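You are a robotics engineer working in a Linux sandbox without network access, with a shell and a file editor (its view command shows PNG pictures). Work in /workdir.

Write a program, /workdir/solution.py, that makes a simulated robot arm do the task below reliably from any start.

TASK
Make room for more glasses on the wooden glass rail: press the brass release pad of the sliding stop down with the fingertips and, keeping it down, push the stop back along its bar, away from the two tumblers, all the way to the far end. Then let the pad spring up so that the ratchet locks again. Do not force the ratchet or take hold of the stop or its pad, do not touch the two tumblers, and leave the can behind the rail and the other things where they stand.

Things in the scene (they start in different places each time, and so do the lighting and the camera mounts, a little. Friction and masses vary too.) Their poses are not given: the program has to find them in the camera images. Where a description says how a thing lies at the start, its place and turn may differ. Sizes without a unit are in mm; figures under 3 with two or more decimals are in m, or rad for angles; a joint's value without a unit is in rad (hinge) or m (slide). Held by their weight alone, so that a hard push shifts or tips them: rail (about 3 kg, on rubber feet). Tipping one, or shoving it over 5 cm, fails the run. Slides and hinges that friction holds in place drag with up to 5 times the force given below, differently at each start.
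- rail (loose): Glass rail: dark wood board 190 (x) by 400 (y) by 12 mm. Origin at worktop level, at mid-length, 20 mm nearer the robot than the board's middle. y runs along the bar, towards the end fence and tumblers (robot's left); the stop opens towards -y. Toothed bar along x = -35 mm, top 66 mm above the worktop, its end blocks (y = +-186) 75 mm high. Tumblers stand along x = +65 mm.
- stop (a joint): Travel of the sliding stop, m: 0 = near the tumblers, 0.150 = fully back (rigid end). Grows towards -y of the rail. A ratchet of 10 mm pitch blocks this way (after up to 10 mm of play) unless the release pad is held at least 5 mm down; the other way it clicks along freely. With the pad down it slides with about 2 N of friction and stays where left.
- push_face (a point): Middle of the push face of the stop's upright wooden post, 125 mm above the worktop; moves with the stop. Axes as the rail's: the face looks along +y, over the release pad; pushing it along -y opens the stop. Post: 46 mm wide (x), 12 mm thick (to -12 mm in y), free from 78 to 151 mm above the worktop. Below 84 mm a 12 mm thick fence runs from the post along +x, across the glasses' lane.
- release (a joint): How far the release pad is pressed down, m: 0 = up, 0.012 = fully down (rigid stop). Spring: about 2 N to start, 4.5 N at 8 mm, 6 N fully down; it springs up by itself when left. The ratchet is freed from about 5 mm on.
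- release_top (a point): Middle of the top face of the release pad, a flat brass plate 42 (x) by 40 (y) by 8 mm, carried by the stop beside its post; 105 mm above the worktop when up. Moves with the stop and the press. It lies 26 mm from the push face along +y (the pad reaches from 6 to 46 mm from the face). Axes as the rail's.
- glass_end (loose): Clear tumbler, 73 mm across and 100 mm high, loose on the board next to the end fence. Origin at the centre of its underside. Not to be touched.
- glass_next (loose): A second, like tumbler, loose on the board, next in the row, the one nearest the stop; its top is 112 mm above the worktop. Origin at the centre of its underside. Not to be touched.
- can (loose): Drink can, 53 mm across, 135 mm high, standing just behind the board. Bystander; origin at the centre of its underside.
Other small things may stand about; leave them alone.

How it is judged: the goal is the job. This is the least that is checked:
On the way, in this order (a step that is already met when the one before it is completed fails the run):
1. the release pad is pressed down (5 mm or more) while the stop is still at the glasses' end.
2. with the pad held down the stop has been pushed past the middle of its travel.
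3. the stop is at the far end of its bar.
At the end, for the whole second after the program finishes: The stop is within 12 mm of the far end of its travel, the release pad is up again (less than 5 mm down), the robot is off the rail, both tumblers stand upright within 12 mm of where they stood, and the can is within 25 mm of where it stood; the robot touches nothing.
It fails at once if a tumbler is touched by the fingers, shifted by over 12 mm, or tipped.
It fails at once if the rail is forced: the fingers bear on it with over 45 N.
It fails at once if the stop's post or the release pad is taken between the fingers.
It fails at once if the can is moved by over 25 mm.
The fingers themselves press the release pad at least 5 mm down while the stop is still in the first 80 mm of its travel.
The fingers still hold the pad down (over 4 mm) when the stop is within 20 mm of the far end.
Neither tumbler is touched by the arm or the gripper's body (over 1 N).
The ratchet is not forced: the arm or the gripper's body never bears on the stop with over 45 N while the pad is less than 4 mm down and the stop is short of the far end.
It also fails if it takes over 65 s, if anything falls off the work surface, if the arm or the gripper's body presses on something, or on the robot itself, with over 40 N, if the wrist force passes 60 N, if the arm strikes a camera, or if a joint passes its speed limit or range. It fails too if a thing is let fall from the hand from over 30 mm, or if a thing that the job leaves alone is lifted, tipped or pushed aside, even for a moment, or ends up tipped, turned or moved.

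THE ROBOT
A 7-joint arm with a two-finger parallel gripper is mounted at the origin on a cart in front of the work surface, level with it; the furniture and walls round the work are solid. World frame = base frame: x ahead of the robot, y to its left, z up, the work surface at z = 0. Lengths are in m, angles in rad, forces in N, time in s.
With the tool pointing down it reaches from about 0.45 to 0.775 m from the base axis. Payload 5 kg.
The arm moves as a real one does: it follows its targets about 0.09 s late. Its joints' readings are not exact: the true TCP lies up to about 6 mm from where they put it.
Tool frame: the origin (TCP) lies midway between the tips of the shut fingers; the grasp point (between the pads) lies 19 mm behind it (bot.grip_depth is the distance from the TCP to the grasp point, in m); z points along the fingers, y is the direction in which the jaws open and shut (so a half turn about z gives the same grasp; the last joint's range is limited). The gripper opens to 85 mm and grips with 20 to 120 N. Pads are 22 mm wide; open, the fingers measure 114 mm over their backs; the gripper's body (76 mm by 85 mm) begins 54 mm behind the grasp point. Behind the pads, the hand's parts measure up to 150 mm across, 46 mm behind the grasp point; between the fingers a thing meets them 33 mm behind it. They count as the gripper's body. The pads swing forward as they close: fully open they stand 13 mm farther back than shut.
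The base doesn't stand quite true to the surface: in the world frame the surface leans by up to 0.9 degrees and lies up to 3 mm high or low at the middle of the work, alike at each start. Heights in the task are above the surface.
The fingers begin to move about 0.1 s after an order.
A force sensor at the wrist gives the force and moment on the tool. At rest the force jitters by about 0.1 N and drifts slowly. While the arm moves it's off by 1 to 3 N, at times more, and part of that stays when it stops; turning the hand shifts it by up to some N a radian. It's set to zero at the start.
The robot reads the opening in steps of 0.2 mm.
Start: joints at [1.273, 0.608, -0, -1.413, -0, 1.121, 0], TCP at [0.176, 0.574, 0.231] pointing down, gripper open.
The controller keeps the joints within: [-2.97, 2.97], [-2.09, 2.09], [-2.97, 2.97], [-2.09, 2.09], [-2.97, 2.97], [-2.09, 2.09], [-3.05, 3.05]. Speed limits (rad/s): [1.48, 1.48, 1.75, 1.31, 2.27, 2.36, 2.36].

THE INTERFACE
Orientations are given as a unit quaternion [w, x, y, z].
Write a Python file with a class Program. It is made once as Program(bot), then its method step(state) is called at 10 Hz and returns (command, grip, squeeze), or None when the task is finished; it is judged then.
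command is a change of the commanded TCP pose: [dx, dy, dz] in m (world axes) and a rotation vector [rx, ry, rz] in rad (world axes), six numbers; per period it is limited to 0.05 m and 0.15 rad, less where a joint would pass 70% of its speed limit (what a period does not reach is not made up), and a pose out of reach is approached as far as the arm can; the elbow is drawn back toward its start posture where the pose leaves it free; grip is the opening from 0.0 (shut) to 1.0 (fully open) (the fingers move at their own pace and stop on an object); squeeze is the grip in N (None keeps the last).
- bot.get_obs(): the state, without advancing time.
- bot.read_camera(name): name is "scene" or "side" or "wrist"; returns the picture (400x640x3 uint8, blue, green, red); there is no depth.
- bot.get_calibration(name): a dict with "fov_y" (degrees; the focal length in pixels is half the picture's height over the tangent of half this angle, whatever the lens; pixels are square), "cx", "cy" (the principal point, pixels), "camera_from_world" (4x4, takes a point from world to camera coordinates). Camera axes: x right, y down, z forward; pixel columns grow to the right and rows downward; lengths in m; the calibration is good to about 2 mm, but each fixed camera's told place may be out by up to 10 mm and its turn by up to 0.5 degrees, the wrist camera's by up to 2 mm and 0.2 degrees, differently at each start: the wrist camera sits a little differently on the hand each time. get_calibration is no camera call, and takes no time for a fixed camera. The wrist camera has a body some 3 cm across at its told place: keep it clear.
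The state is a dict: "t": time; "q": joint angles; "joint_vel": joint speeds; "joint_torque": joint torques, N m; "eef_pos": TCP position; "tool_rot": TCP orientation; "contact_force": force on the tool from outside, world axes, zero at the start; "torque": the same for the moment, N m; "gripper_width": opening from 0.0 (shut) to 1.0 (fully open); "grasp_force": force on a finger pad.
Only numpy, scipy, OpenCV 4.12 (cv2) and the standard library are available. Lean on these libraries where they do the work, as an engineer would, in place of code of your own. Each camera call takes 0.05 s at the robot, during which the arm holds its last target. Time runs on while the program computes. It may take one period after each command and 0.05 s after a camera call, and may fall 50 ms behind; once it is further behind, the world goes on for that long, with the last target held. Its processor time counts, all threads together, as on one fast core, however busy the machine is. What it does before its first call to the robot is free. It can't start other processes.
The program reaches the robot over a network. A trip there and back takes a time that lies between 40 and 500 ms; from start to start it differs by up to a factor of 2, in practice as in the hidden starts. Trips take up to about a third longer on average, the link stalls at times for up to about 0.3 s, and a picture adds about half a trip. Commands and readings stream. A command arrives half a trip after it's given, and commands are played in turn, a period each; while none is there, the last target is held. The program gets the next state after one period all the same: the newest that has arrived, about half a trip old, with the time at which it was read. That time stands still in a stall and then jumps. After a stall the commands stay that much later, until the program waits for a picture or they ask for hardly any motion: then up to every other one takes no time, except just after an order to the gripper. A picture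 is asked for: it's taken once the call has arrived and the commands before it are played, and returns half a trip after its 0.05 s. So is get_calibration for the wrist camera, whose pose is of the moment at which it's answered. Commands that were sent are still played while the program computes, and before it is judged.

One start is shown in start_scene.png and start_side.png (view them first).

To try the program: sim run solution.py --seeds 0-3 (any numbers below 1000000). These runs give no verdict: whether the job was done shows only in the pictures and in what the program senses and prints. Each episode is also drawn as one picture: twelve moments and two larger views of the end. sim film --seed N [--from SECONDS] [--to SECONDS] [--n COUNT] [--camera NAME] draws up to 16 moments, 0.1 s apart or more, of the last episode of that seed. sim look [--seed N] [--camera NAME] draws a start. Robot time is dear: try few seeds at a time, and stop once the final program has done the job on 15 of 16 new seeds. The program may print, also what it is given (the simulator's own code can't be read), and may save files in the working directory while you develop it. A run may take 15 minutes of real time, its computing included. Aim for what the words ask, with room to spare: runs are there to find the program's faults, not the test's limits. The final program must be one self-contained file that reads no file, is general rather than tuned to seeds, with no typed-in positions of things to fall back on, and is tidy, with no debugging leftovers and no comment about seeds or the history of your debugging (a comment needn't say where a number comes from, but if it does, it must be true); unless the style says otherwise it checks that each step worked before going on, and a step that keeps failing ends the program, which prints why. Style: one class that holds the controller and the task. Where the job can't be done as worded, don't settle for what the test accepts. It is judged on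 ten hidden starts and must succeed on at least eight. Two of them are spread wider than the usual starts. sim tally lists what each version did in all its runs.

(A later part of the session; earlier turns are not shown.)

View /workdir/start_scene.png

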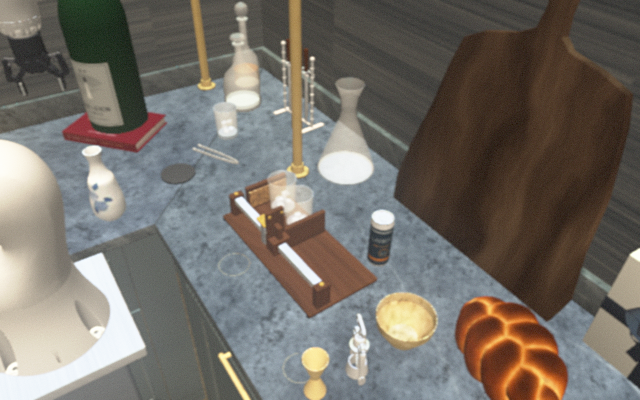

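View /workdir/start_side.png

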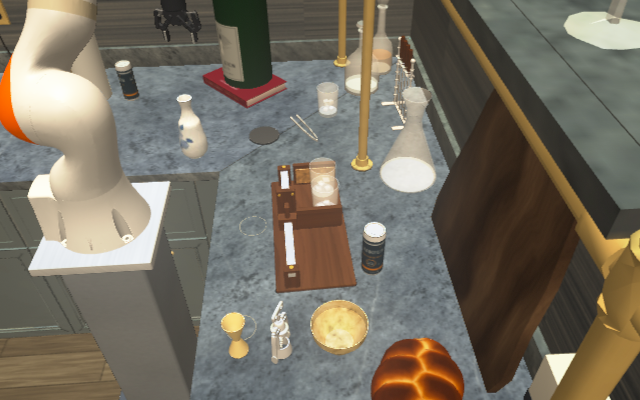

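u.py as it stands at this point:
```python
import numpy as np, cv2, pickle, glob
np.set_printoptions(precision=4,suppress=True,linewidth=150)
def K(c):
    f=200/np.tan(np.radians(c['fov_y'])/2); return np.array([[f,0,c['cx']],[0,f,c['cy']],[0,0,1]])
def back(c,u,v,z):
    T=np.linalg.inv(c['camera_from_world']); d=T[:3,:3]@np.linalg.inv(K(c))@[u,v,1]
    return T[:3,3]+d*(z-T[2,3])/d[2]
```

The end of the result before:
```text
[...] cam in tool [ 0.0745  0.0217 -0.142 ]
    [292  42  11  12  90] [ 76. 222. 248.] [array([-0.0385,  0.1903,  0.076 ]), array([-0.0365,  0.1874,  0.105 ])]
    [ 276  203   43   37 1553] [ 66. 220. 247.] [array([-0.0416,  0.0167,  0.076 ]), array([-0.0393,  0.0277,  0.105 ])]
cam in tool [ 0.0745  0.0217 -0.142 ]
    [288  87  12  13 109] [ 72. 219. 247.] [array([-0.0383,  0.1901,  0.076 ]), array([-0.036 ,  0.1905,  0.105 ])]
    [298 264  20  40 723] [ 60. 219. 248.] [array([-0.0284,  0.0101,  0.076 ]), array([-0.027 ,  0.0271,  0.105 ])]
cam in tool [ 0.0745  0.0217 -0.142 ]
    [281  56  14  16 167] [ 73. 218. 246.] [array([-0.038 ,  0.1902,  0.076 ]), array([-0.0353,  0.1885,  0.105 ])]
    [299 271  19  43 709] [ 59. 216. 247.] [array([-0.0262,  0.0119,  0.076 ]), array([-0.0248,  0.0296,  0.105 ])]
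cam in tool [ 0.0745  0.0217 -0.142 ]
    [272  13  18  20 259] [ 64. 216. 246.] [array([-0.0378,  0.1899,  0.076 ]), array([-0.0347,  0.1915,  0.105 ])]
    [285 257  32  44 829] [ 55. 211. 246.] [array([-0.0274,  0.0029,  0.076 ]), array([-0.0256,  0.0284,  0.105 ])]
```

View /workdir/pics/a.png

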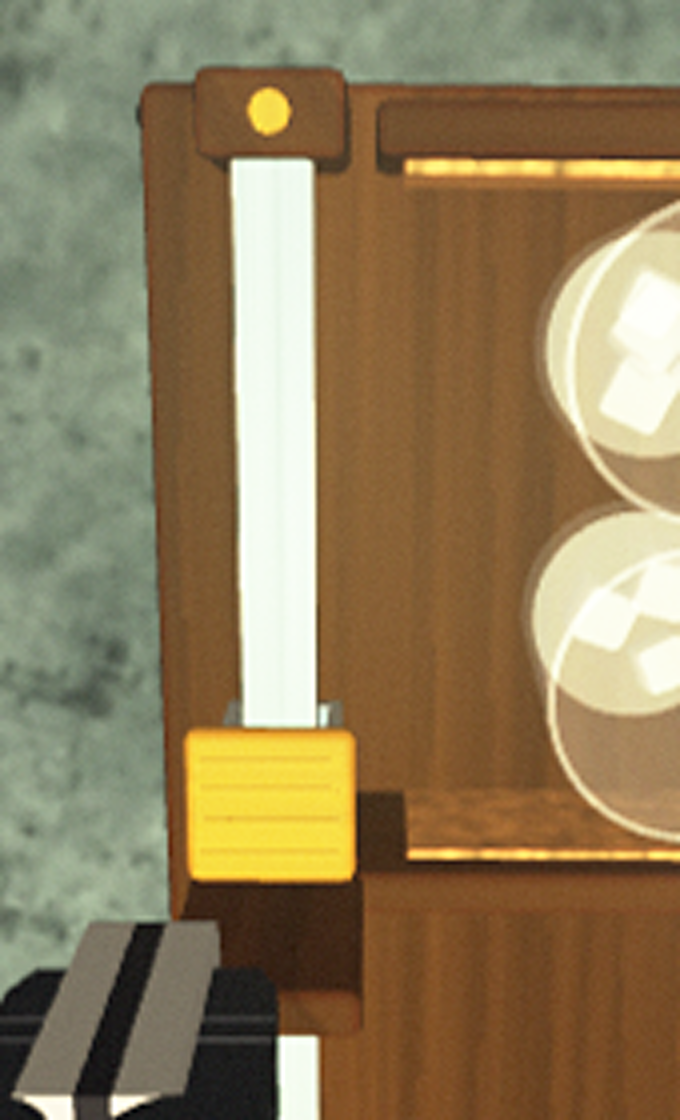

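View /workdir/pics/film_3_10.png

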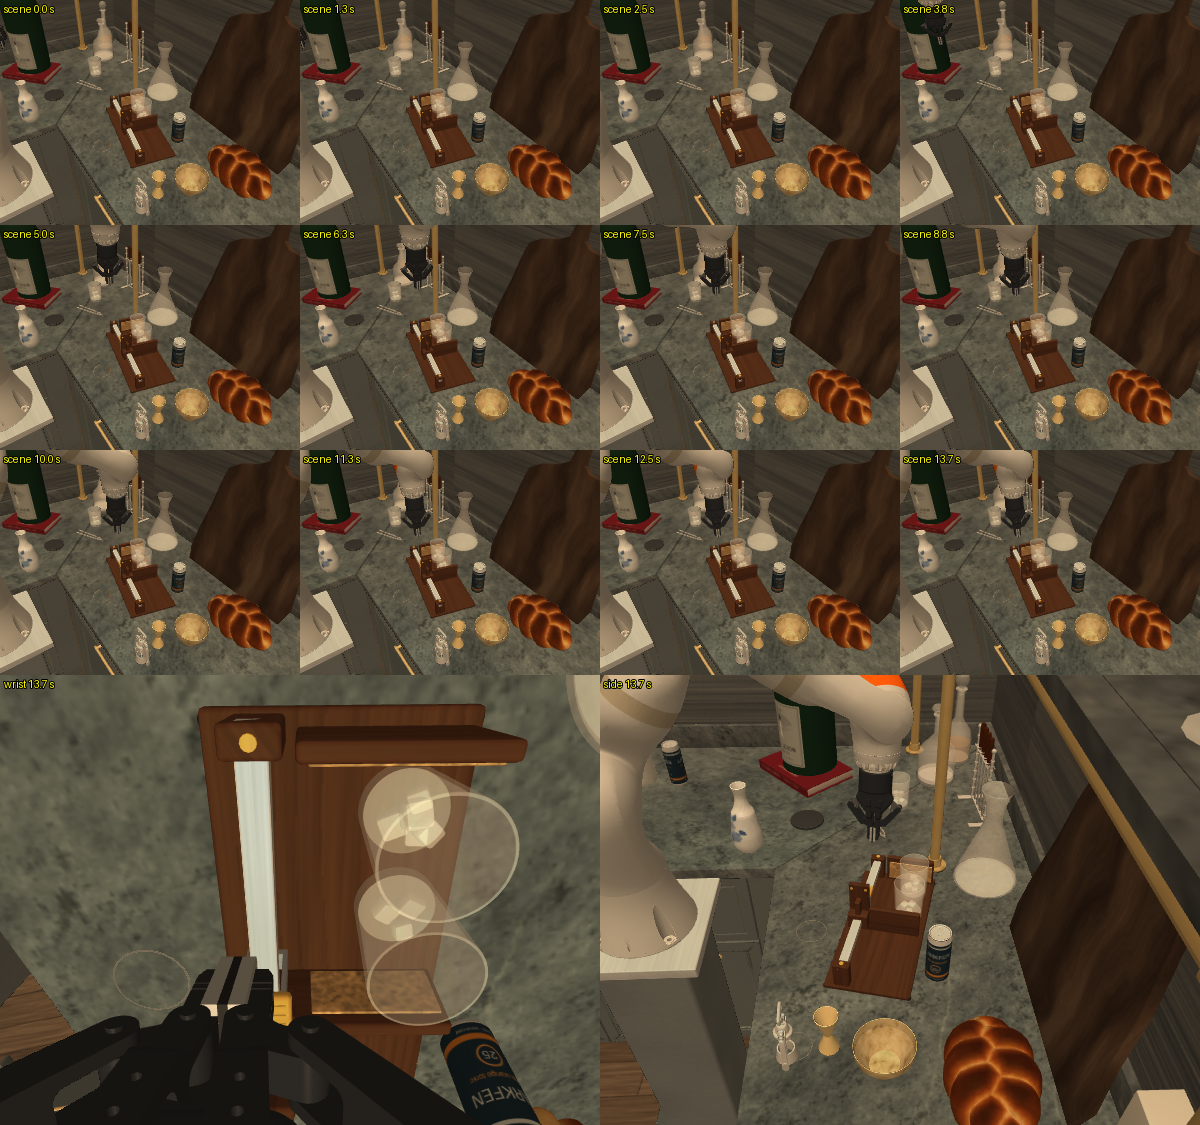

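```bash
cd /workdir; cat > solution.py <<'E'
"""Open the sliding stop of the glass rail.

The fixed cameras find the rail; the wrist camera then measures the release pad
and the brass studs on the bar's end blocks. The shut fingers press the pad, push
the post to the end of its travel and lift off; a last picture checks the result.
"""
import cv2
import numpy as np
from scipy.spatial.transform import Rotation

PERIOD = 0.1
UP = np.array([0.0, 0.0, 1.0])

# The rail, in its own frame (m).
BOARD_X, BOARD_HALF, BOARD_TOP = 0.020, (0.095, 0.200), 0.012
BAR_X, BAR_HALF_WIDTH, BAR_TOP = -0.035, 0.010, 0.066
STUD_Y, STUD_TOP, STUD_SIZE = 0.186, 0.076, (0.010, 0.010)
PAD_TOP, PAD_SIZE, PAD_STROKE = 0.105, (0.042, 0.040), 0.012
PAD_TO_FACE = 0.026
PAD_TO_STUD_OPEN = 0.060    # from the pad to the far stud with the stop fully back
TRAVEL = 0.150

# The hand.
TIP_HALF_WIDTH = 0.011
CAMERA_AHEAD = 0.075        # the wrist camera's offset along the tool's x axis
LEAN = np.radians(12)       # the fingertips lead, so the knuckles clear the post
SWING_RADIUS, SWING_HEIGHT, LOOK_HEIGHT = 0.50, 0.30, 0.23


class Program:
    """The task is a generator that yields one command per period."""

    def __init__(self, bot):
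        cv2.setNumThreads(1)
        self.bot = bot
        self.state = bot.get_obs()
        self.pos = np.array(self.state["eef_pos"])      # the commanded pose
        self.rot = Rotation.from_quat(np.roll(self.state["tool_rot"], -1))
        self.grip = 1.0
        self.force_zero = np.zeros(3)
        self.rail = Rotation.identity()                 # the rail's axes in the world
        self.task = self.run()

    def step(self, state):
        self.state = state
        try:
            return next(self.task, None)
        except RuntimeError as why:
            print(f"Stopped: {why}")
            return None

    # ---- Task ----

    def run(self):
        pad, far_stud = yield from self.survey()
        print('DBG', pad, far_stud, (far_stud-pad)@self.back, self.pad_size)
        left = (far_stud - pad) @ self.back - PAD_TO_STUD_OPEN
        yield from self.press(pad)
        yield from self.push(pad, left)
        yield from self.release()
        pad = self.pos - self.back * (PAD_TO_FACE - TIP_HALF_WIDTH)
        pad, far_stud = yield from self.inspect(pad, far_stud)
        print('DBG', pad, far_stud, (far_stud-pad)@self.back, self.pad_size)

    @property
    def back(self):
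        """The direction in which the stop opens."""
        return self.rail.apply([0.0, -1.0, 0.0])

    def hand(self, lean=0.0):
        """Pointing down, jaws across the bar, camera on the tumblers' end."""
        down = Rotation.from_matrix([[0, 1, 0], [1, 0, 0], [0, 0, -1]])
        return self.rail * Rotation.from_rotvec([-lean, 0, 0]) * down

    def survey(self):
        origin, yaw = self.find_rail()
        self.rail = Rotation.from_rotvec(yaw * UP)
        middle = origin + self.rail.apply([BAR_X, 0, 0])
        tucked = self.pos[:2] * SWING_RADIUS / np.linalg.norm(self.pos[:2])
        yield from self.move(np.r_[tucked, SWING_HEIGHT], 0.15)
        over = middle - 0.09 * self.back + SWING_HEIGHT * UP
        yield from self.move(over, 0.22, self.hand(), swing=True)
        view = yield from self.look()
        near_stud, _ = self.find_brass(view, middle - STUD_Y * self.back, STUD_TOP, STUD_SIZE, 0.04)
        pad, _ = self.find_brass(view, middle, PAD_TOP, PAD_SIZE, 0.08)
        print('DBG', origin, yaw, near_stud, pad)
        pad, far_stud = yield from self.inspect(pad, near_stud + 2 * STUD_Y * self.back)
        bar = near_stud - far_stud
        self.rail = Rotation.from_rotvec(np.arctan2(-bar[0], bar[1]) * UP)
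        print('DBG', np.linalg.norm(bar), self.rail.as_rotvec())
        return pad, far_stud

    def inspect(self, pad, far_stud):
        over = np.r_[pad[:2], LOOK_HEIGHT] + (CAMERA_AHEAD + 0.005) * self.back
        yield from self.move(over, 0.10, self.hand())
        view = yield from self.look()
        pad, self.pad_size = self.find_brass(view, pad, PAD_TOP, PAD_SIZE, 0.03)
        far_stud, _ = self.find_brass(view, far_stud, STUD_TOP, STUD_SIZE, 0.02)
        return pad, far_stud

    def press(self, pad):
        self.grip = 0.0
        spot = pad + 0.005 * self.back
        yield from self.move(spot + 0.075 * UP - 0.01 * self.back, 0.08, self.hand(LEAN))
        yield from self.move(spot + 0.010 * UP, 0.05)
        yield from self.settle()
        self.force_zero = np.array(self.state["contact_force"])
        yield from self.feel(-UP, 0.002, 9.0, 0.035)
        touched = np.array(self.state["eef_pos"])
        yield from self.settle()
        yield from self.move(np.r_[self.pos[:2], touched[2] + 0.0025], 0.01)
        yield from self.settle()

    def push(self, pad, left):
        end = pad + (left + PAD_TO_FACE - TIP_HALF_WIDTH) * self.back
        yield from self.feel(self.back, 0.008, 18.0, 0.025)
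        yield from self.feel(self.back, 0.025, 18.0, (end - self.pos) @ self.back - 0.015)
        yield from self.feel(self.back, 0.002, 14.0, 0.03)
        yield from self.settle()

    def release(self):
        yield from self.move(self.pos - 0.002 * self.back, 0.003)
        yield from self.settle()
        yield from self.move(self.pos + 0.015 * UP, 0.015)
        yield from self.move(self.pos + 0.08 * UP - 0.01 * self.back, 0.08)

    # ---- Motion ----

    @property
    def force(self):
        return self.state["contact_force"] - self.force_zero

    def command(self, pos, rot):
        change = np.r_[pos - self.pos, (rot * self.rot.inv()).as_rotvec()]
        self.pos, self.rot = pos, rot
        return change, self.grip, 40.0

    def move(self, pos, speed, rot=None, swing=False):
        """Ease to a pose at a mean speed; straight, or swinging round the base."""
        start, start_rot = self.pos, self.rot
        turn = np.zeros(3) if rot is None else (rot * start_rot.inv()).as_rotvec()
        duration = max(np.linalg.norm(pos - start) / speed, np.linalg.norm(turn) / 0.5)
        steps = int(duration / PERIOD) + 1
        radii = np.linalg.norm([start[:2], pos[:2]], axis=1)
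        for share in (1 - np.cos(np.pi * np.arange(1, steps + 1) / steps)) / 2:
            point = start + share * (pos - start)
            if swing:
                point[:2] *= np.interp(share, [0, 1], radii) / np.linalg.norm(point[:2])
            yield self.command(point, Rotation.from_rotvec(share * turn) * start_rot)

    def settle(self):
        for _ in range(10):
            yield self.command(self.pos, self.rot)

    def feel(self, direction, speed, limit, distance):
        """Advance until the resisting force passes a limit; say whether it did."""
        for _ in range(round(distance / (speed * PERIOD))):
            if -self.force @ direction > limit:
                return True
            yield self.command(self.pos + speed * PERIOD * direction, self.rot)
        return False

    # ---- Vision ----

    def look(self):
        for _ in range(4):
            yield self.command(self.pos, self.rot)
        return self.bot.read_camera("wrist"), self.bot.get_calibration("wrist")

    @staticmethod
    def sample(image, calib, points):
        """The picture's values at a grid of world points."""
        pose = np.asarray(calib["camera_from_world"])
        seen = points @ pose[:3, :3].T + pose[:3, 3]
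        focal = image.shape[0] / 2 / np.tan(np.radians(calib["fov_y"]) / 2)
        pixels = focal * seen[..., :2] / seen[..., 2:] + [calib["cx"], calib["cy"]]
        return cv2.remap(image, pixels.astype(np.float32), None, cv2.INTER_LINEAR,
                         borderMode=cv2.BORDER_REPLICATE)

    def find_rail(self):
        """Origin and yaw that best match a reddish board with a bright bar above it."""
        cell, half = 0.005, 50
        grid = np.dstack(np.meshgrid(np.arange(0.1, 1.1, cell), np.arange(-0.65, 0.65, cell),
                                     0.0, indexing="ij"))
        wood = shine = 0
        for name in ("scene", "side"):
            image, calib = self.bot.read_camera(name), self.bot.get_calibration(name)
            blue, green, red = cv2.split(np.log(cv2.GaussianBlur(np.float32(image), (0, 0), 0.8) + 8))
            redness = self.sample(red - green, calib, grid + BOARD_TOP * UP)
            wood = wood + np.clip((redness - np.percentile(redness, 30)) / 0.3, 0, 1)
            shine = shine + self.sample(blue, calib, grid + BAR_TOP * UP)

        u, v = np.mgrid[-half:half + 1, -half:half + 1] * cell
        matches = []
        for yaw in np.radians(np.arange(-60, 61, 3)):
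            x, y = np.cos(yaw) * u + np.sin(yaw) * v, np.cos(yaw) * v - np.sin(yaw) * u
            outside = np.maximum(abs(x - BOARD_X) - BOARD_HALF[0], abs(y) - BOARD_HALF[1])
            bar = (abs(x - BAR_X) < BAR_HALF_WIDTH) & (abs(y) < 0.17)
            # The masks leave out what the tumblers and the stop hide.
            board_mask = (outside < 0.03) & ((y < 0.05) | (x < -0.03))
            bar_mask = (abs(x - BAR_X) < 0.028) & (outside < 0) & (abs(y - 0.05) > 0.06)
            score = sum(cv2.matchTemplate(np.float32(plan), np.float32(shape), cv2.TM_CCOEFF_NORMED,
                                          mask=np.float32(mask))
                        for plan, shape, mask in ((wood, outside < 0, board_mask), (shine, bar, bar_mask)))
            _, best, _, (col, row) = cv2.minMaxLoc(np.nan_to_num(score / 2, posinf=0, neginf=0))
            matches.append((best, yaw, grid[row + half, col + half]))
        best, yaw, origin = max(matches)
        print('DBG score', best)
        return origin, yaw

    def find_brass(self, view, guess, height, size, reach):
        """Centre and apparent size of a brass part within reach of a guess along the bar."""
        image, calib = view
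        cell, rim = 0.0005, 8
        half_x, half_y = np.add(size, 2 * rim * cell) / 2 + [0.03, reach]
        local = np.dstack(np.meshgrid(np.arange(-half_x, half_x, cell), np.arange(-half_y, half_y, cell),
                                      0.0, indexing="ij"))
        grid = local @ self.rail.as_matrix().T + np.r_[guess[:2], height]
        blue, green, _ = cv2.split(self.sample(np.float32(image), calib, grid))
        yellow = cv2.GaussianBlur(green - blue, (0, 0), 1.0)
        shape = np.pad(np.ones(np.rint(np.divide(size, cell)).astype(int), np.float32), rim)
        _, score, _, (col, row) = cv2.minMaxLoc(cv2.matchTemplate(yellow, shape, cv2.TM_CCOEFF_NORMED))
        window = np.s_[row:row + shape.shape[0], col:col + shape.shape[1]]
        patch = yellow[window]
        part = patch > (np.median(patch[shape > 0]) + np.median(patch[shape == 0])) / 2
        print('DBG brass', size, score, np.sqrt(part.sum() / shape.sum()))
        if score < 0.5:
            raise RuntimeError("a brass part of the rail is not where it should be")
        return grid[window][part].mean(axis=0), np.sqrt(part.sum() / shape.sum())
E
cat > tail.py <<'E'

import pickle, time
np.set_printoptions(precision=4,suppress=True,linewidth=150)
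_P=Program
class _Bot:
    def __init__(s,b): s.b=b; s.pics=[]
    def __getattr__(s,n): return getattr(s.b,n)
    def read_camera(s,n): im=s.b.read_camera(n); s.pics.append([n,im]); return im
    def get_calibration(s,n): c=s.b.get_calibration(n); s.pics[-1].append(c); return c
class Program(_P):
    def __init__(s,bot): s.log=[]; super().__init__(_Bot(bot))
    def step(s,st):
        r=super().step(st)
        s.log.append(np.r_[st['t'],st['eef_pos'],s.pos,s.force,st['q'],st['gripper_width']])
        if r is None:
            f='d/r_%d.pkl'%(s.bot.pics[0][2]['cx']*1e4); print('log',f)
            pickle.dump(dict(log=np.array(s.log),pics=s.bot.pics,R=s.rail.as_matrix()),open(f,'wb'))
        return r
E
cat > go.sh <<'E'
cat solution.py tail.py > dbg.py; sim run dbg.py --seeds $1 | tee last.txt
E
cat > pl.py <<'E'
from u import *; import re
fs=re.findall(r'log (\S+)',open('last.txt').read()); rows=[]
for f in fs:
    D=pickle.load(open(f,'rb'));L=D['log'];L=L[L[:,3]<.13];R=D['R'];F=L[:,7:10]@R;P=L[:,1:4]@R;t=L[:,0]
    im=np.full((330,1400,3),255,np.uint8); X=(t-t[0])*35+30
    for v in range(-5,30,5): cv2.line(im,(0,270-v*10),(1400,270-v*10),(220,)*3); cv2.putText(im,str(v),(0,270-v*10),0,.4,0)
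    for s in range(int(t[0])+1,int(t[-1])+1,2): cv2.putText(im,str(s),(int((s-t[0])*35+30),325),0,.4,0)
    for y,c in((F[:,0],(0,0,255)),(F[:,1],(0,160,0)),(F[:,2],(255,0,0)),((P[:,2]-.09)*1e3,(0,0,0)),((P[0,1]-P[:,1])*100,(200,0,200))):
        cv2.polylines(im,[np.int32(np.c_[X,270-y*10])],0,c,1,cv2.LINE_AA)
    rows.append(im)
cv2.imwrite('pics/a.png',np.vstack(rows))
E
sh go.sh 1; python3 pl.py
```

View /workdir/pics/a.png

```text
seed 1: ran (44.0 s, 0.49 s of it while the program computed)
  peaks (forces smoothed over 0.04 s; joint_speed as a share of its limit): {'wrist_N': 31.82, 'joint_speed': 0.48}
  printed:
    DBG score 0.7969681024551392
    DBG brass (0.01, 0.01) 0.8677824139595032 0.8760707733967615
    DBG brass (0.042, 0.04) 0.9482550621032715 0.9797807091871313
    DBG [0.615 0.05  0.   ] 0.3141592653589793 [0.5196 0.219  0.076 ] [0.5689 0.0637 0.105 ]
    DBG brass (0.042, 0.04) 0.9517961740493774 0.9795528620364546
    DBG brass (0.01, 0.01) 0.8779467344284058 0.8916277250063505
    DBG 0.3741297260265232 [0.     0.     0.3096]
    DBG [0.5697 0.0647 0.105 ] [ 0.6335 -0.1374  0.076 ] 0.21193391735341613 0.9795528620364546
    DBG brass (0.042, 0.04) 0.9443267583847046 0.9736865389798075
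    DBG brass (0.01, 0.01) 0.864539384841919 0.8789197915623472
    DBG [ 0.612 -0.065  0.105] [ 0.6345 -0.1367  0.076 ] 0.07509260906886145 0.9736865389798075
    log d/r_3189015.pkl
seed 1 drawn, picture: /workdir/pics/film_4_1.png
1 run
```

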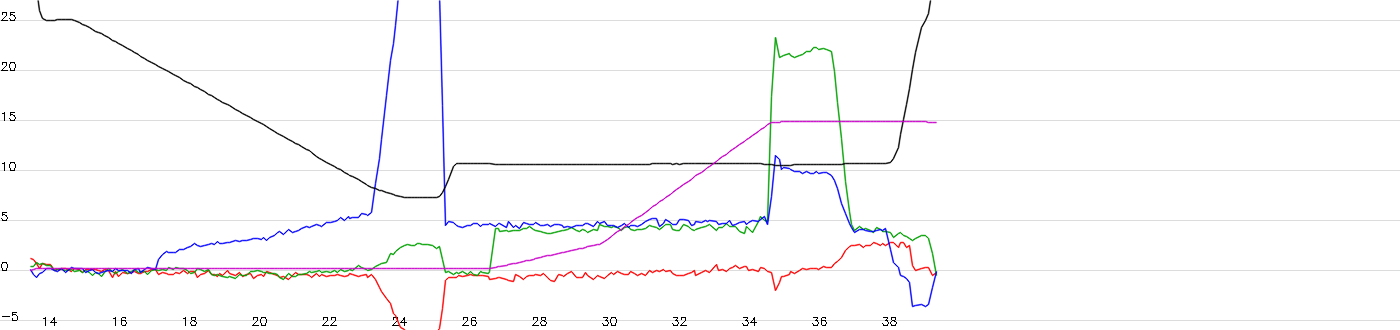

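```bash
cd /workdir; python3 -c "
from u import *
D=pickle.load(open('d/r_3189015.pkl','rb'));L=D['log'];R=D['R']
for l in L[(L[:,0]>34.1)&(L[:,0]<37.5)]: print(round(l[0],2),l[1:4]@R*1e3,l[4:7]@R*1e3,l[7:10]@R)
cv2.imwrite('pics/a.png',np.vstack([p[1] for p in D['pics'][2:]]))
"; sim film --seed 1 --from 23 --to 40 --n 6 --camera scene
```

View /workdir/pics/a.png

View /workdir/pics/film_4_1.png

```text
34.15 [ 562.5561 -245.7529  100.6235] [ 562.3426 -264.3989  100.4934] [0.3884 4.3648 4.5841]
34.2 [ 562.5568 -247.0031  100.6229] [ 562.3426 -264.5989  100.4934] [-0.0058  4.1858  4.762 ]
34.32 [ 562.5614 -249.92    100.6246] [ 562.3426 -264.7989  100.4934] [0.075  3.7798 4.9385]
34.47 [ 562.5575 -253.6361  100.6168] [ 562.3426 -264.9989  100.4934] [-0.1821  4.8005  4.8643]
34.55 [ 562.5404 -255.6812  100.6009] [ 562.3426 -265.1989  100.4934] [0.2068 5.3638 5.0336]
34.65 [ 562.5367 -258.1796  100.5995] [ 562.3426 -265.3989  100.4934] [0.1212 4.9576 5.3602]
34.75 [ 562.5373 -260.679   100.5999] [ 562.3426 -265.5989  100.4934] [-0.1509  4.8089  4.5654]
34.84 [ 562.5375 -262.6794  100.552 ] [ 562.3426 -265.5989  100.4934] [-0.2839 17.3404  7.3805]
34.96 [ 562.5994 -262.919   100.4585] [ 562.3426 -265.5989  100.4934] [-2.0678 23.2876 11.4461]
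35.07 [ 562.6285 -263.0702  100.4636] [ 562.3426 -265.5989  100.4934] [-1.2176 21.2661 11.0218]
35.14 [ 562.6865 -263.3683  100.4919] [ 562.3426 -265.5989  100.4934] [-0.6033 21.3588 10.0742]
35.2 [ 562.705  -263.4802  100.4905] [ 562.3426 -265.5989  100.4934] [-0.6587 21.4447 10.2033]
35.37 [ 562.7404 -263.7099  100.4968] [ 562.3426 -265.5989  100.4934] [-0.4479 21.6152 10.1409]
35.41 [ 562.7493 -263.7882  100.4978] [ 562.3426 -265.5989  100.4934] [-0.1685 21.4055 10.0102]
35.51 [ 562.7733 -263.975   100.5013] [ 562.3426 -265.5989  100.4934] [-0.3028 21.2053  9.8946]
35.64 [ 562.7943 -264.0196  100.5064] [ 562.3426 -265.5989  100.4934] [-0.0777 21.4518  9.8552]
35.73 [ 562.8079 -264.0042  100.5055] [ 562.3426 -265.5989  100.4934] [ 0.1603 21.5761  9.6627]
35.86 [ 562.8299 -263.9806  100.5063] [ 562.3426 -265.4999  100.4934] [ 0.0126 21.8051  9.8313]
35.97 [ 562.838  -263.9696  100.5074] [ 562.3426 -265.2224  100.4934] [ 0.1986 21.872   9.6855]
36.04 [ 562.8363 -263.9703  100.5055] [ 562.3426 -264.8214  100.4934] [ 0.1717 22.232   9.6544]
36.14 [ 562.8383 -263.9701  100.5072] [ 562.3426 -264.3764  100.4934] [ 0.1391 22.2119  9.8138]
36.2 [ 562.8383 -263.9707  100.5079] [ 562.3426 -263.9754  100.4934] [ 0.066  22.0873  9.6927]
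36.34 [ 562.8389 -263.9698  100.507 ] [ 562.3426 -263.6979  100.4934] [ 0.3379 22.14    9.7918]
36.43 [ 562.8371 -263.971   100.5059] [ 562.3426 -263.5989  100.4934] [ 0.2117 22.0088  9.7301]
36.56 [ 562.8356 -263.9525  100.5089] [ 562.3426 -263.5989  100.4934] [ 0.2639 21.8324  9.4696]
36.64 [ 562.835  -263.9003  100.5192] [ 562.3426 -263.5989  100.4934] [ 0.6127 19.8463  8.9358]
36.74 [ 562.8222 -263.797   100.5373] [ 562.3426 -263.5989  100.4934] [ 0.8928 16.7411  8.1365]
36.84 [ 562.8049 -263.6577  100.5644] [ 562.3426 -263.5989  100.4934] [ 1.2709 13.1597  6.6781]
36.96 [ 562.7861 -263.4879  100.6019] [ 562.3426 -263.5989  100.4934] [1.9534 8.8604 5.6983]
37.07 [ 562.7686 -263.364   100.6313] [ 562.3426 -263.5989  100.4934] [2.3008 5.8443 4.6298]
37.14 [ 562.7606 -263.3171  100.6464] [ 562.3426 -263.5989  100.4934] [2.4516 4.5734 4.242 ]
37.22 [ 562.7538 -263.298   100.6519] [ 562.3426 -263.5989  100.4934] [2.4651 3.9502 3.7418]
37.37 [ 562.7552 -263.2946  100.6564] [ 562.3426 -263.5989  100.4934] [2.5621 4.3436 4.0749]
37.47 [ 562.7528 -263.2947  100.6536] [ 562.3426 -263.5989  100.4934] [2.2021 4.0068 4.025 ]
picture: /workdir/pics/part_0_1.png
```

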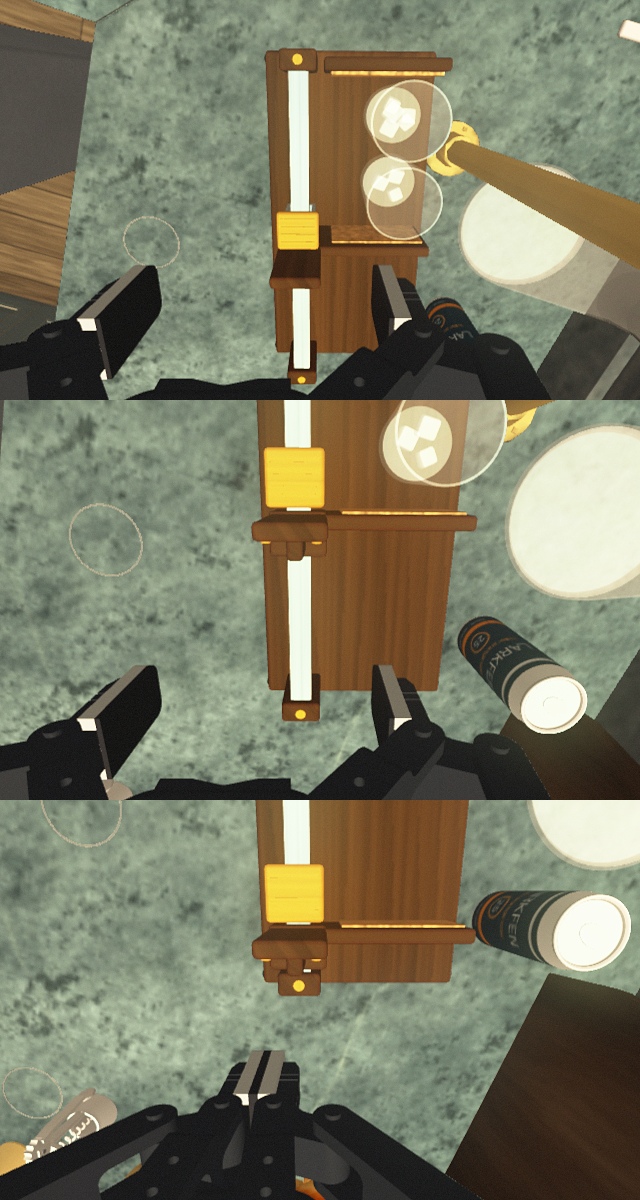

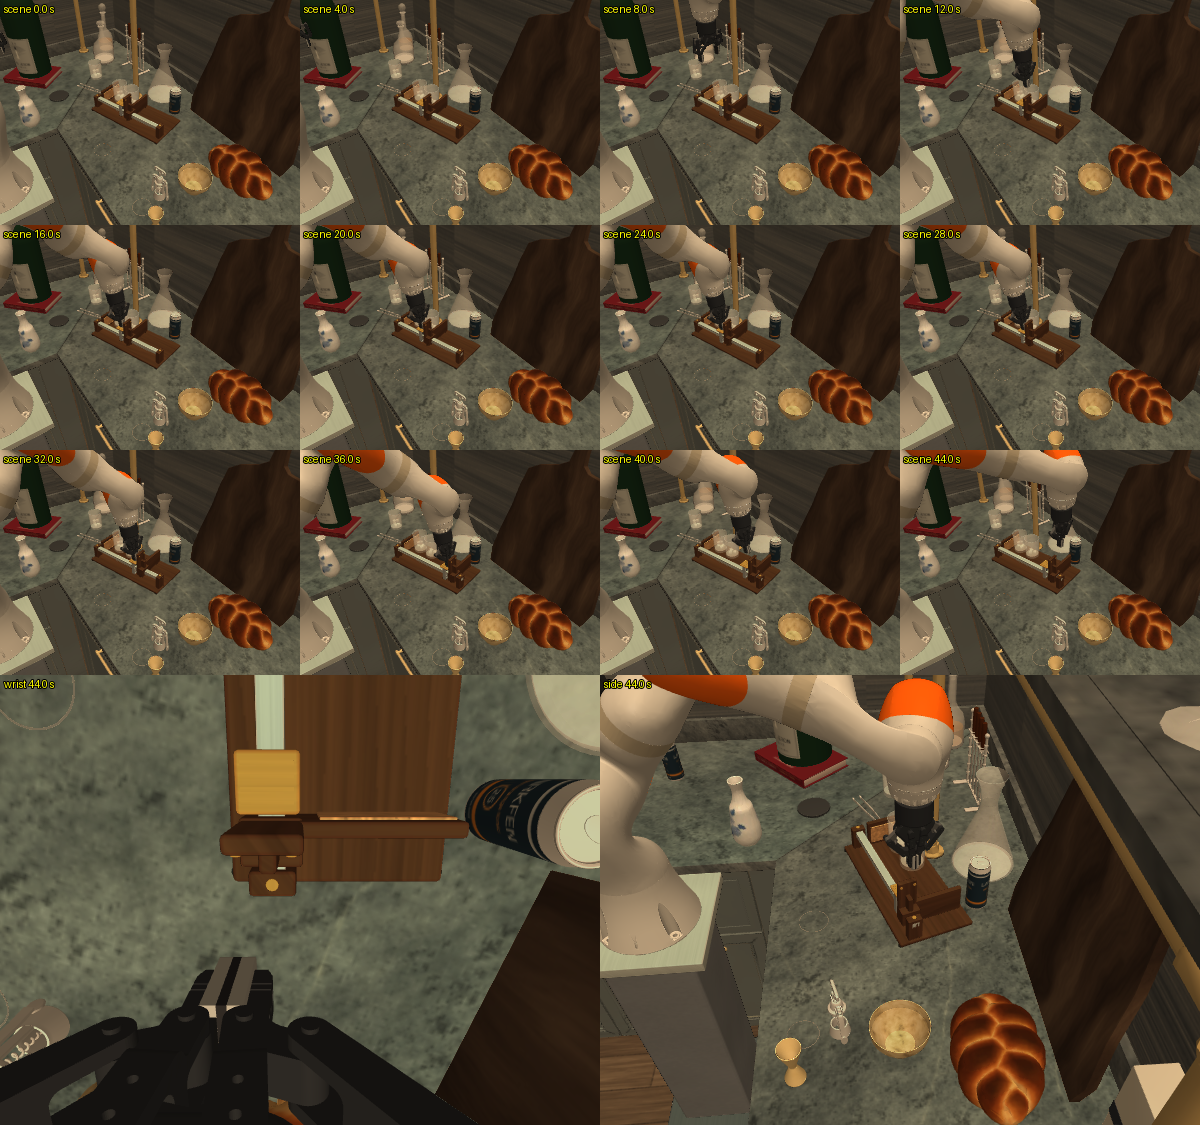

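```bash
cd /workdir; cat > ed.py <<'E'
s=open('solution.py').read()
a=s.index('# The rail, in its own'); b=s.index('class Program')
s=s[:a]+'''# The rail, in its own frame (m).
BOARD_X, BOARD_HALF, BOARD_TOP = 0.020, (0.095, 0.200), 0.012
BAR_X, BAR_HALF_WIDTH, BAR_TOP = -0.035, 0.010, 0.066
STUD_Y, STUD_TOP, STUD_SIZE = 0.186, 0.076, (0.009, 0.009)
PAD_TOP, PAD_SIZE, PAD_TO_FACE = 0.105, (0.042, 0.040), 0.026
PAD_TO_STUD_OPEN = 0.075    # from the pad to the far stud with the stop fully back
TRAVEL = 0.150
SPRING_PRELOAD, SPRING_RATE = 2.0, 320.0    # N, N/m

# The robot.
TIP_HALF_WIDTH = 0.011
CAMERA_AHEAD = 0.075        # the wrist camera's offset along the tool's x axis
HAND_LENGTH = 0.30          # from the wrist's centre to the TCP
MIN_WRIST_RADIUS = 0.435    # keeps the elbow off its limit

# The plan.
SWING_RADIUS, SWING_HEIGHT, LOOK_HEIGHT = 0.50, 0.30, 0.23
LEAN = np.radians(18)       # the fingertips lead, so the knuckles clear the post
PRESS_DEPTH = 0.009         # between freeing the ratchet and bottoming the pad
HELD_FORCE = (3.3, 7.5)     # N; what the spring may read at that depth
JAM_FORCE = 15.0            # N; more than the slide's friction can be
CREEP = 0.006               # the slow stretch ahead of the rigid end
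END_TOLERANCE, UP_TOLERANCE = 0.005, 0.005
ATTEMPTS, LAST_RETRY_TIME = 3, 45.0


'''+s[b:]
a=s.index('    def run(self)'); b=s.index('    # ---- Motion')
s=s[:a]+'''    def run(self):
        pad, far_stud, size_up = yield from self.survey()
        for _ in range(ATTEMPTS):
            fault = yield from self.press(pad, far_stud)
            if not fault:
                fault = yield from self.push(far_stud)
            yield from self.release()
            pad, far_stud, size = yield from self.inspect(self.pos, far_stud)
            left = self.travel_left(pad, far_stud)
            sunk = (size_up / size - 1) * (LOOK_HEIGHT + CAMERA_ABOVE - PAD_TOP)
            if left < END_TOLERANCE and sunk < UP_TOLERANCE:
                print(f"Done: the stop is {abs(left) * 1000:.0f} mm from the far end and the pad is up.")
                return
            if self.state["t"] > LAST_RETRY_TIME:
                break
        raise RuntimeError(fault or f"the stop is {left * 1000:.0f} mm short of the end "
                                    f"and the pad looks {sunk * 1000:.0f} mm down")

    def survey(self):
        """Swing over the rail and measure the pad, the far stud and the bar's heading."""
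        origin, yaw = self.find_rail()
        self.rail = Rotation.from_rotvec(yaw * UP)
        middle = origin + self.rail.apply([BAR_X, 0, 0])
        tucked = self.pos[:2] * SWING_RADIUS / np.linalg.norm(self.pos[:2])
        yield from self.move(np.r_[tucked, SWING_HEIGHT], 0.15)
        yield from self.move(middle - 0.09 * self.back + SWING_HEIGHT * UP, 0.22, self.hand(), swing=True)

        view = yield from self.look()
        near_stud, _ = self.find_brass(view, middle - STUD_Y * self.back, STUD_TOP, STUD_SIZE, 0.04)
        pad, _ = self.find_brass(view, middle, PAD_TOP, PAD_SIZE, 0.08)
        pad, far_stud, size = yield from self.inspect(pad, near_stud + 2 * STUD_Y * self.back)
        bar = near_stud - far_stud
        self.rail = Rotation.from_rotvec(np.arctan2(-bar[0], bar[1]) * UP)
        off_bar = self.rail.inv().apply(pad - far_stud)[0]
        if (abs(np.linalg.norm(bar) - 2 * STUD_Y) > 0.012 or abs(off_bar) > 0.006
                or self.travel_left(pad, far_stud) > TRAVEL + 0.012):
            raise RuntimeError("the pad and studs seen do not fit the rail")
        # The near stud was seen from straight above, so it fixes the bar's ends best.
        return pad, near_stud + 2 * STUD_Y * self.back, size

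    def inspect(self, pad, far_stud):
        """Measure the pad, the far stud and the pad's apparent size from above the pad."""
        over = np.r_[pad[:2], LOOK_HEIGHT] + (CAMERA_AHEAD + 0.005) * self.back
        yield from self.move(over, 0.10, self.hand())
        view = yield from self.look()
        pad, size = self.find_brass(view, pad, PAD_TOP, PAD_SIZE, 0.03)
        far_stud, _ = self.find_brass(view, far_stud, STUD_TOP, STUD_SIZE, 0.015)
        return pad, far_stud, size

    def press(self, pad, far_stud):
        """Press the pad with the shut fingers. Returns what went wrong, if anything."""
        self.grip = 0.0
        spot = pad + 0.005 * self.back + TIP_HALF_WIDTH * np.sin(LEAN) * UP
        posture = self.pushing_hand(spot, self.push_end(far_stud))
        yield from self.move(spot + 0.080 * UP - 0.01 * self.back, 0.08, posture)
        yield from self.move(spot + 0.014 * UP, 0.06)
        yield from self.settle()
        if self.state["gripper_width"] > 0.05:
            return "the fingers did not shut"
        self.force_zero = np.array(self.state["contact_force"])

        self.trace.clear()
        if not (yield from self.feel(-UP, 0.0035, 0.030, SPRING_PRELOAD + 0.3)):
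            return "the fingers did not meet the pad"
        yield from self.settle()
        yield from self.move(np.r_[self.pos[:2], self.touch_height() - PRESS_DEPTH], 0.008)
        yield from self.settle()
        if not HELD_FORCE[0] < self.force[2] < HELD_FORCE[1]:
            return f"the pressed pad pushes back with {self.force[2]:.1f} N"
        return None

    def touch_height(self):
        """The TCP height at first touch: where the spring's law best fits the trace."""
        heights = np.array([state["eef_pos"][2] for state in self.trace])
        forces = np.array([state["contact_force"][2] for state in self.trace])
        candidates = np.arange(heights.min(), heights.max(), 0.0001)
        depths = candidates[:, None] - heights
        spring = (depths > 0) * (SPRING_PRELOAD + SPRING_RATE * depths)
        return candidates[np.var(forces - spring, axis=1).argmin()]

    def push(self, far_stud):
        """Slide the stop until its rigid end is felt. Returns what went wrong, if anything."""
        free = max((self.push_end(far_stud) - self.pos) @ self.back - CREEP, 0.0)
        trial = min(free, 0.024)    # slowly over the gap to the post and the ratchet's play
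        self.trace[:] = [self.state]
        for speed, distance in ((0.008, trial), (0.020, free - trial)):
            if (yield from self.feel(self.back, speed, distance, JAM_FORCE)):
                return "the stop jammed on its way"
        drag = np.median([(self.force_zero - state["contact_force"]) @ self.back for state in self.trace])
        yield from self.settle()
        limit = np.clip(drag + 3.5, 7.0, JAM_FORCE) if free > trial else JAM_FORCE
        if not (yield from self.feel(self.back, 0.001, 2 * CREEP, limit)):
            return "the end of the travel was not felt"
        return None

    def release(self):
        """Take the load off the post, let the pad rise and lift clear."""
        lead = (self.pos - self.state["eef_pos"]) @ self.back
        yield from self.move(self.pos - (lead + 0.0005) * self.back, 0.01)
        yield from self.hold(4)
        yield from self.move(self.pos + 0.014 * UP - 0.0005 * self.back, 0.014)
        yield from self.move(self.pos + 0.080 * UP - 0.012 * self.back, 0.08)

    # ---- Geometry ----

    @property
    def back(self):
        """The direction in which the stop opens."""
        return self.rail.apply([0.0, -1.0, 0.0])

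    def travel_left(self, pad, far_stud):
        return (far_stud - pad) @ self.back - PAD_TO_STUD_OPEN

    def push_end(self, far_stud):
        """Where along the bar the TCP stands against the fully opened stop."""
        return far_stud - (PAD_TO_STUD_OPEN - PAD_TO_FACE + TIP_HALF_WIDTH) * self.back

    def hand(self, lean=0.0, roll=0.0):
        """Pointing down, jaws across the bar, camera towards the tumblers' end."""
        down = Rotation.from_matrix([[0, 1, 0], [1, 0, 0], [0, 0, -1]])
        return self.rail * Rotation.from_euler("xy", [-lean, roll]) * down

    def pushing_hand(self, start, end):
        """The leaning hand, rolled outwards if the wrist would come too near the base."""
        wrists = np.linspace(start, end, 10) - HAND_LENGTH * np.sin(LEAN) * self.back
        shortfall = MIN_WRIST_RADIUS - np.linalg.norm(wrists[:, :2], axis=1).min()
        return self.hand(LEAN, np.clip(shortfall / HAND_LENGTH, 0.0, np.radians(10)))

'''+s[b:]
a=s.index('    def settle'); b=s.index('        """Advance until')
s=s[:a]+'''    def hold(self, periods):
        for _ in range(periods):
            yield self.command(self.pos, self.rot)

    def settle(self):
        """Wait until all commands have been played, and check that the arm followed."""
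        yield from self.hold(3)
        self.bot.get_calibration("wrist")   # answered only after the commands before it
        yield from self.hold(1)
        self.check_arrival()

    def check_arrival(self):
        miss = np.linalg.norm(self.state["eef_pos"] - self.pos)
        if miss > 0.008:
            raise RuntimeError(f"the arm is {miss * 1000:.0f} mm from its target")

    def feel(self, direction, speed, distance, limit):
'''+s[b:]
s=s.replace('''        for _ in range(4):
            yield self.command(self.pos, self.rot)
''','''        """A wrist picture and its calibration, taken at rest."""
        yield from self.hold(4)
''')
s=s.replace('''        yield from self.hold(1)
        self.check_arrival()

    def check_arrival(self):
        miss = np.linalg.norm(self.state["eef_pos"] - self.pos)
        if miss > 0.008:
            raise RuntimeError(f"the arm is {miss * 1000:.0f} mm from its target")
''','''        for _ in range(15):
            yield from self.hold(1)
            if np.linalg.norm(self.state["eef_pos"] - self.pos) < 0.003:
                return
        raise RuntimeError("the arm does not reach its target")
''')
s=s.replace('''CAMERA_AHEAD = 0.075        # the wrist camera's offset along the tool's x axis''','''CAMERA_AHEAD, CAMERA_ABOVE = 0.075, 0.142   # roughly, the wrist camera from the TCP''')
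s=s.replace('''        self.task =''','''        self.trace = []                                 # the states of the current step
        self.task =''').replace('''        self.state = state
''','''        self.state = state
        self.trace.append(state)
''')
s=s.replace("        print('DBG score', best)\n",'''        if best < 0.5:
            raise RuntimeError("the fixed cameras do not show the rail")
''').replace("max(matches)","max(matches, key=lambda match: match[0])")
s=''.join(l for l in s.splitlines(True) if 'DBG' not in l)
open('solution.py','w').write(s)
E
python3 ed.py
cat > tail.py <<'E'

import pickle, time
np.set_printoptions(precision=3,suppress=True,linewidth=150)
_P=Program
class _Bot:
    def __init__(s,b): s.b=b; s.pics=[]
    def __getattr__(s,n): return getattr(s.b,n)
    def read_camera(s,n): im=s.b.read_camera(n); s.pics.append([n,im]); return im
    def get_calibration(s,n): c=s.b.get_calibration(n); s.pics[-1].append(c); return c
class Program(_P):
    def __init__(s,bot): s.log=[]; super().__init__(_Bot(bot))
    def find_rail(s): r=super().find_rail(); print('rail',r[0],np.degrees(r[1]).round()); return r
    def inspect(s,*a):
        r=yield from super().inspect(*a); print('left %.1f size %.3f stud'%(s.travel_left(*r[:2])*1e3,r[2]),(r[1][:2]*1e3).round(1)); return r
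    def press(s,*a):
        r=yield from super().press(*a); print('press',r,'z %.1f F'%(s.pos[2]*1e3),s.force); return r
    def push(s,f):
        r=yield from super().push(f); F=s.rail.inv().apply([x['contact_force']-s.force_zero for x in s.trace])
        print('push',r,'past predicted %.1f'%((s.state['eef_pos']-s.push_end(f))@s.back*1e3),'drag %.1f Fz %.1f..%.1f q4 %.2f'%(np.median(F[:,1]),F[:,2].min(),F[:,2].max(),min(x['q'][3] for x in s.trace))); return r
    def step(s,st):
        r=super().step(st)
        s.log.append(np.r_[st['t'],st['eef_pos'],s.pos,s.force,st['q'],st['torque']])
        if r is None:
            for n in('scene','side'): s.bot.read_camera(n); s.bot.get_calibration(n)
            f='d/r_%d.pkl'%(s.bot.pics[0][2]['cx']*1e4); print('log',f)
            pickle.dump(dict(log=np.array(s.log),pics=s.bot.pics,R=s.rail.as_matrix()),open(f,'wb'))
        return r
E
sh go.sh 1-3; python3 pl.py
```

View /workdir/pics/a.png

```text
seed 1: ran (49.04 s, 0.49 s of it while the program computed)
  peaks (forces smoothed over 0.04 s; joint_speed as a share of its limit): {'wrist_N': 15.0, 'joint_speed': 0.48}
  printed:
    rail [0.615 0.05  0.   ] 18.0
    left 136.9 size 0.980 stud [ 633.6 -137.3]
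    press None z 102.2 F [-0.827 -1.     4.8  ]
    push None past predicted 1.2 drag 4.2 Fz 4.0..5.3 q4 -1.63
    left -0.2 size 0.980 stud [ 633.8 -135.5]
    Done: the stop is 0 mm from the far end and the pad is up.
    log d/r_3189015.pkl
seed 2: ran (47.19 s, 0.53 s of it while the program computed)
  peaks (forces smoothed over 0.04 s; joint_speed as a share of its limit): {'wrist_N': 14.4, 'joint_speed': 0.45}
  printed:
    rail [ 0.47  -0.015  0.   ] -15.0
    left 124.1 size 0.964 stud [ 382.5 -189.8]
    press the pressed pad pushes back with 13.8 N z 98.1 F [-1.408  1.163 13.808]
    left 119.3 size 0.963 stud [ 394.5 -188.4]
    press the pressed pad pushes back with 13.8 N z 98.1 F [-1.384  0.472 13.81 ]
    Stopped: a brass part of the rail is not where it should be
    log d/r_3189015.pkl
seed 3: ran (27.47 s, 0.51 s of it while the program computed)
  peaks (forces smoothed over 0.04 s; joint_speed as a share of its limit): {'wrist_N': 10.96, 'joint_speed': 0.49}
  printed:
    rail [ 0.59  -0.135  0.   ] 3.0
    left 146.8 size 0.977 stud [ 559.7 -319.6]
    press the pressed pad pushes back with 10.5 N z 99.1 F [-2.042  0.532 10.528]
    Stopped: a brass part of the rail is not where it should be
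    log d/r_3189015.pkl
seed 1 drawn, picture: /workdir/pics/film_7_1.png
seed 2 drawn, picture: /workdir/pics/film_7_2.png
seed 3 drawn, picture: /workdir/pics/film_7_3.png
3 run
```

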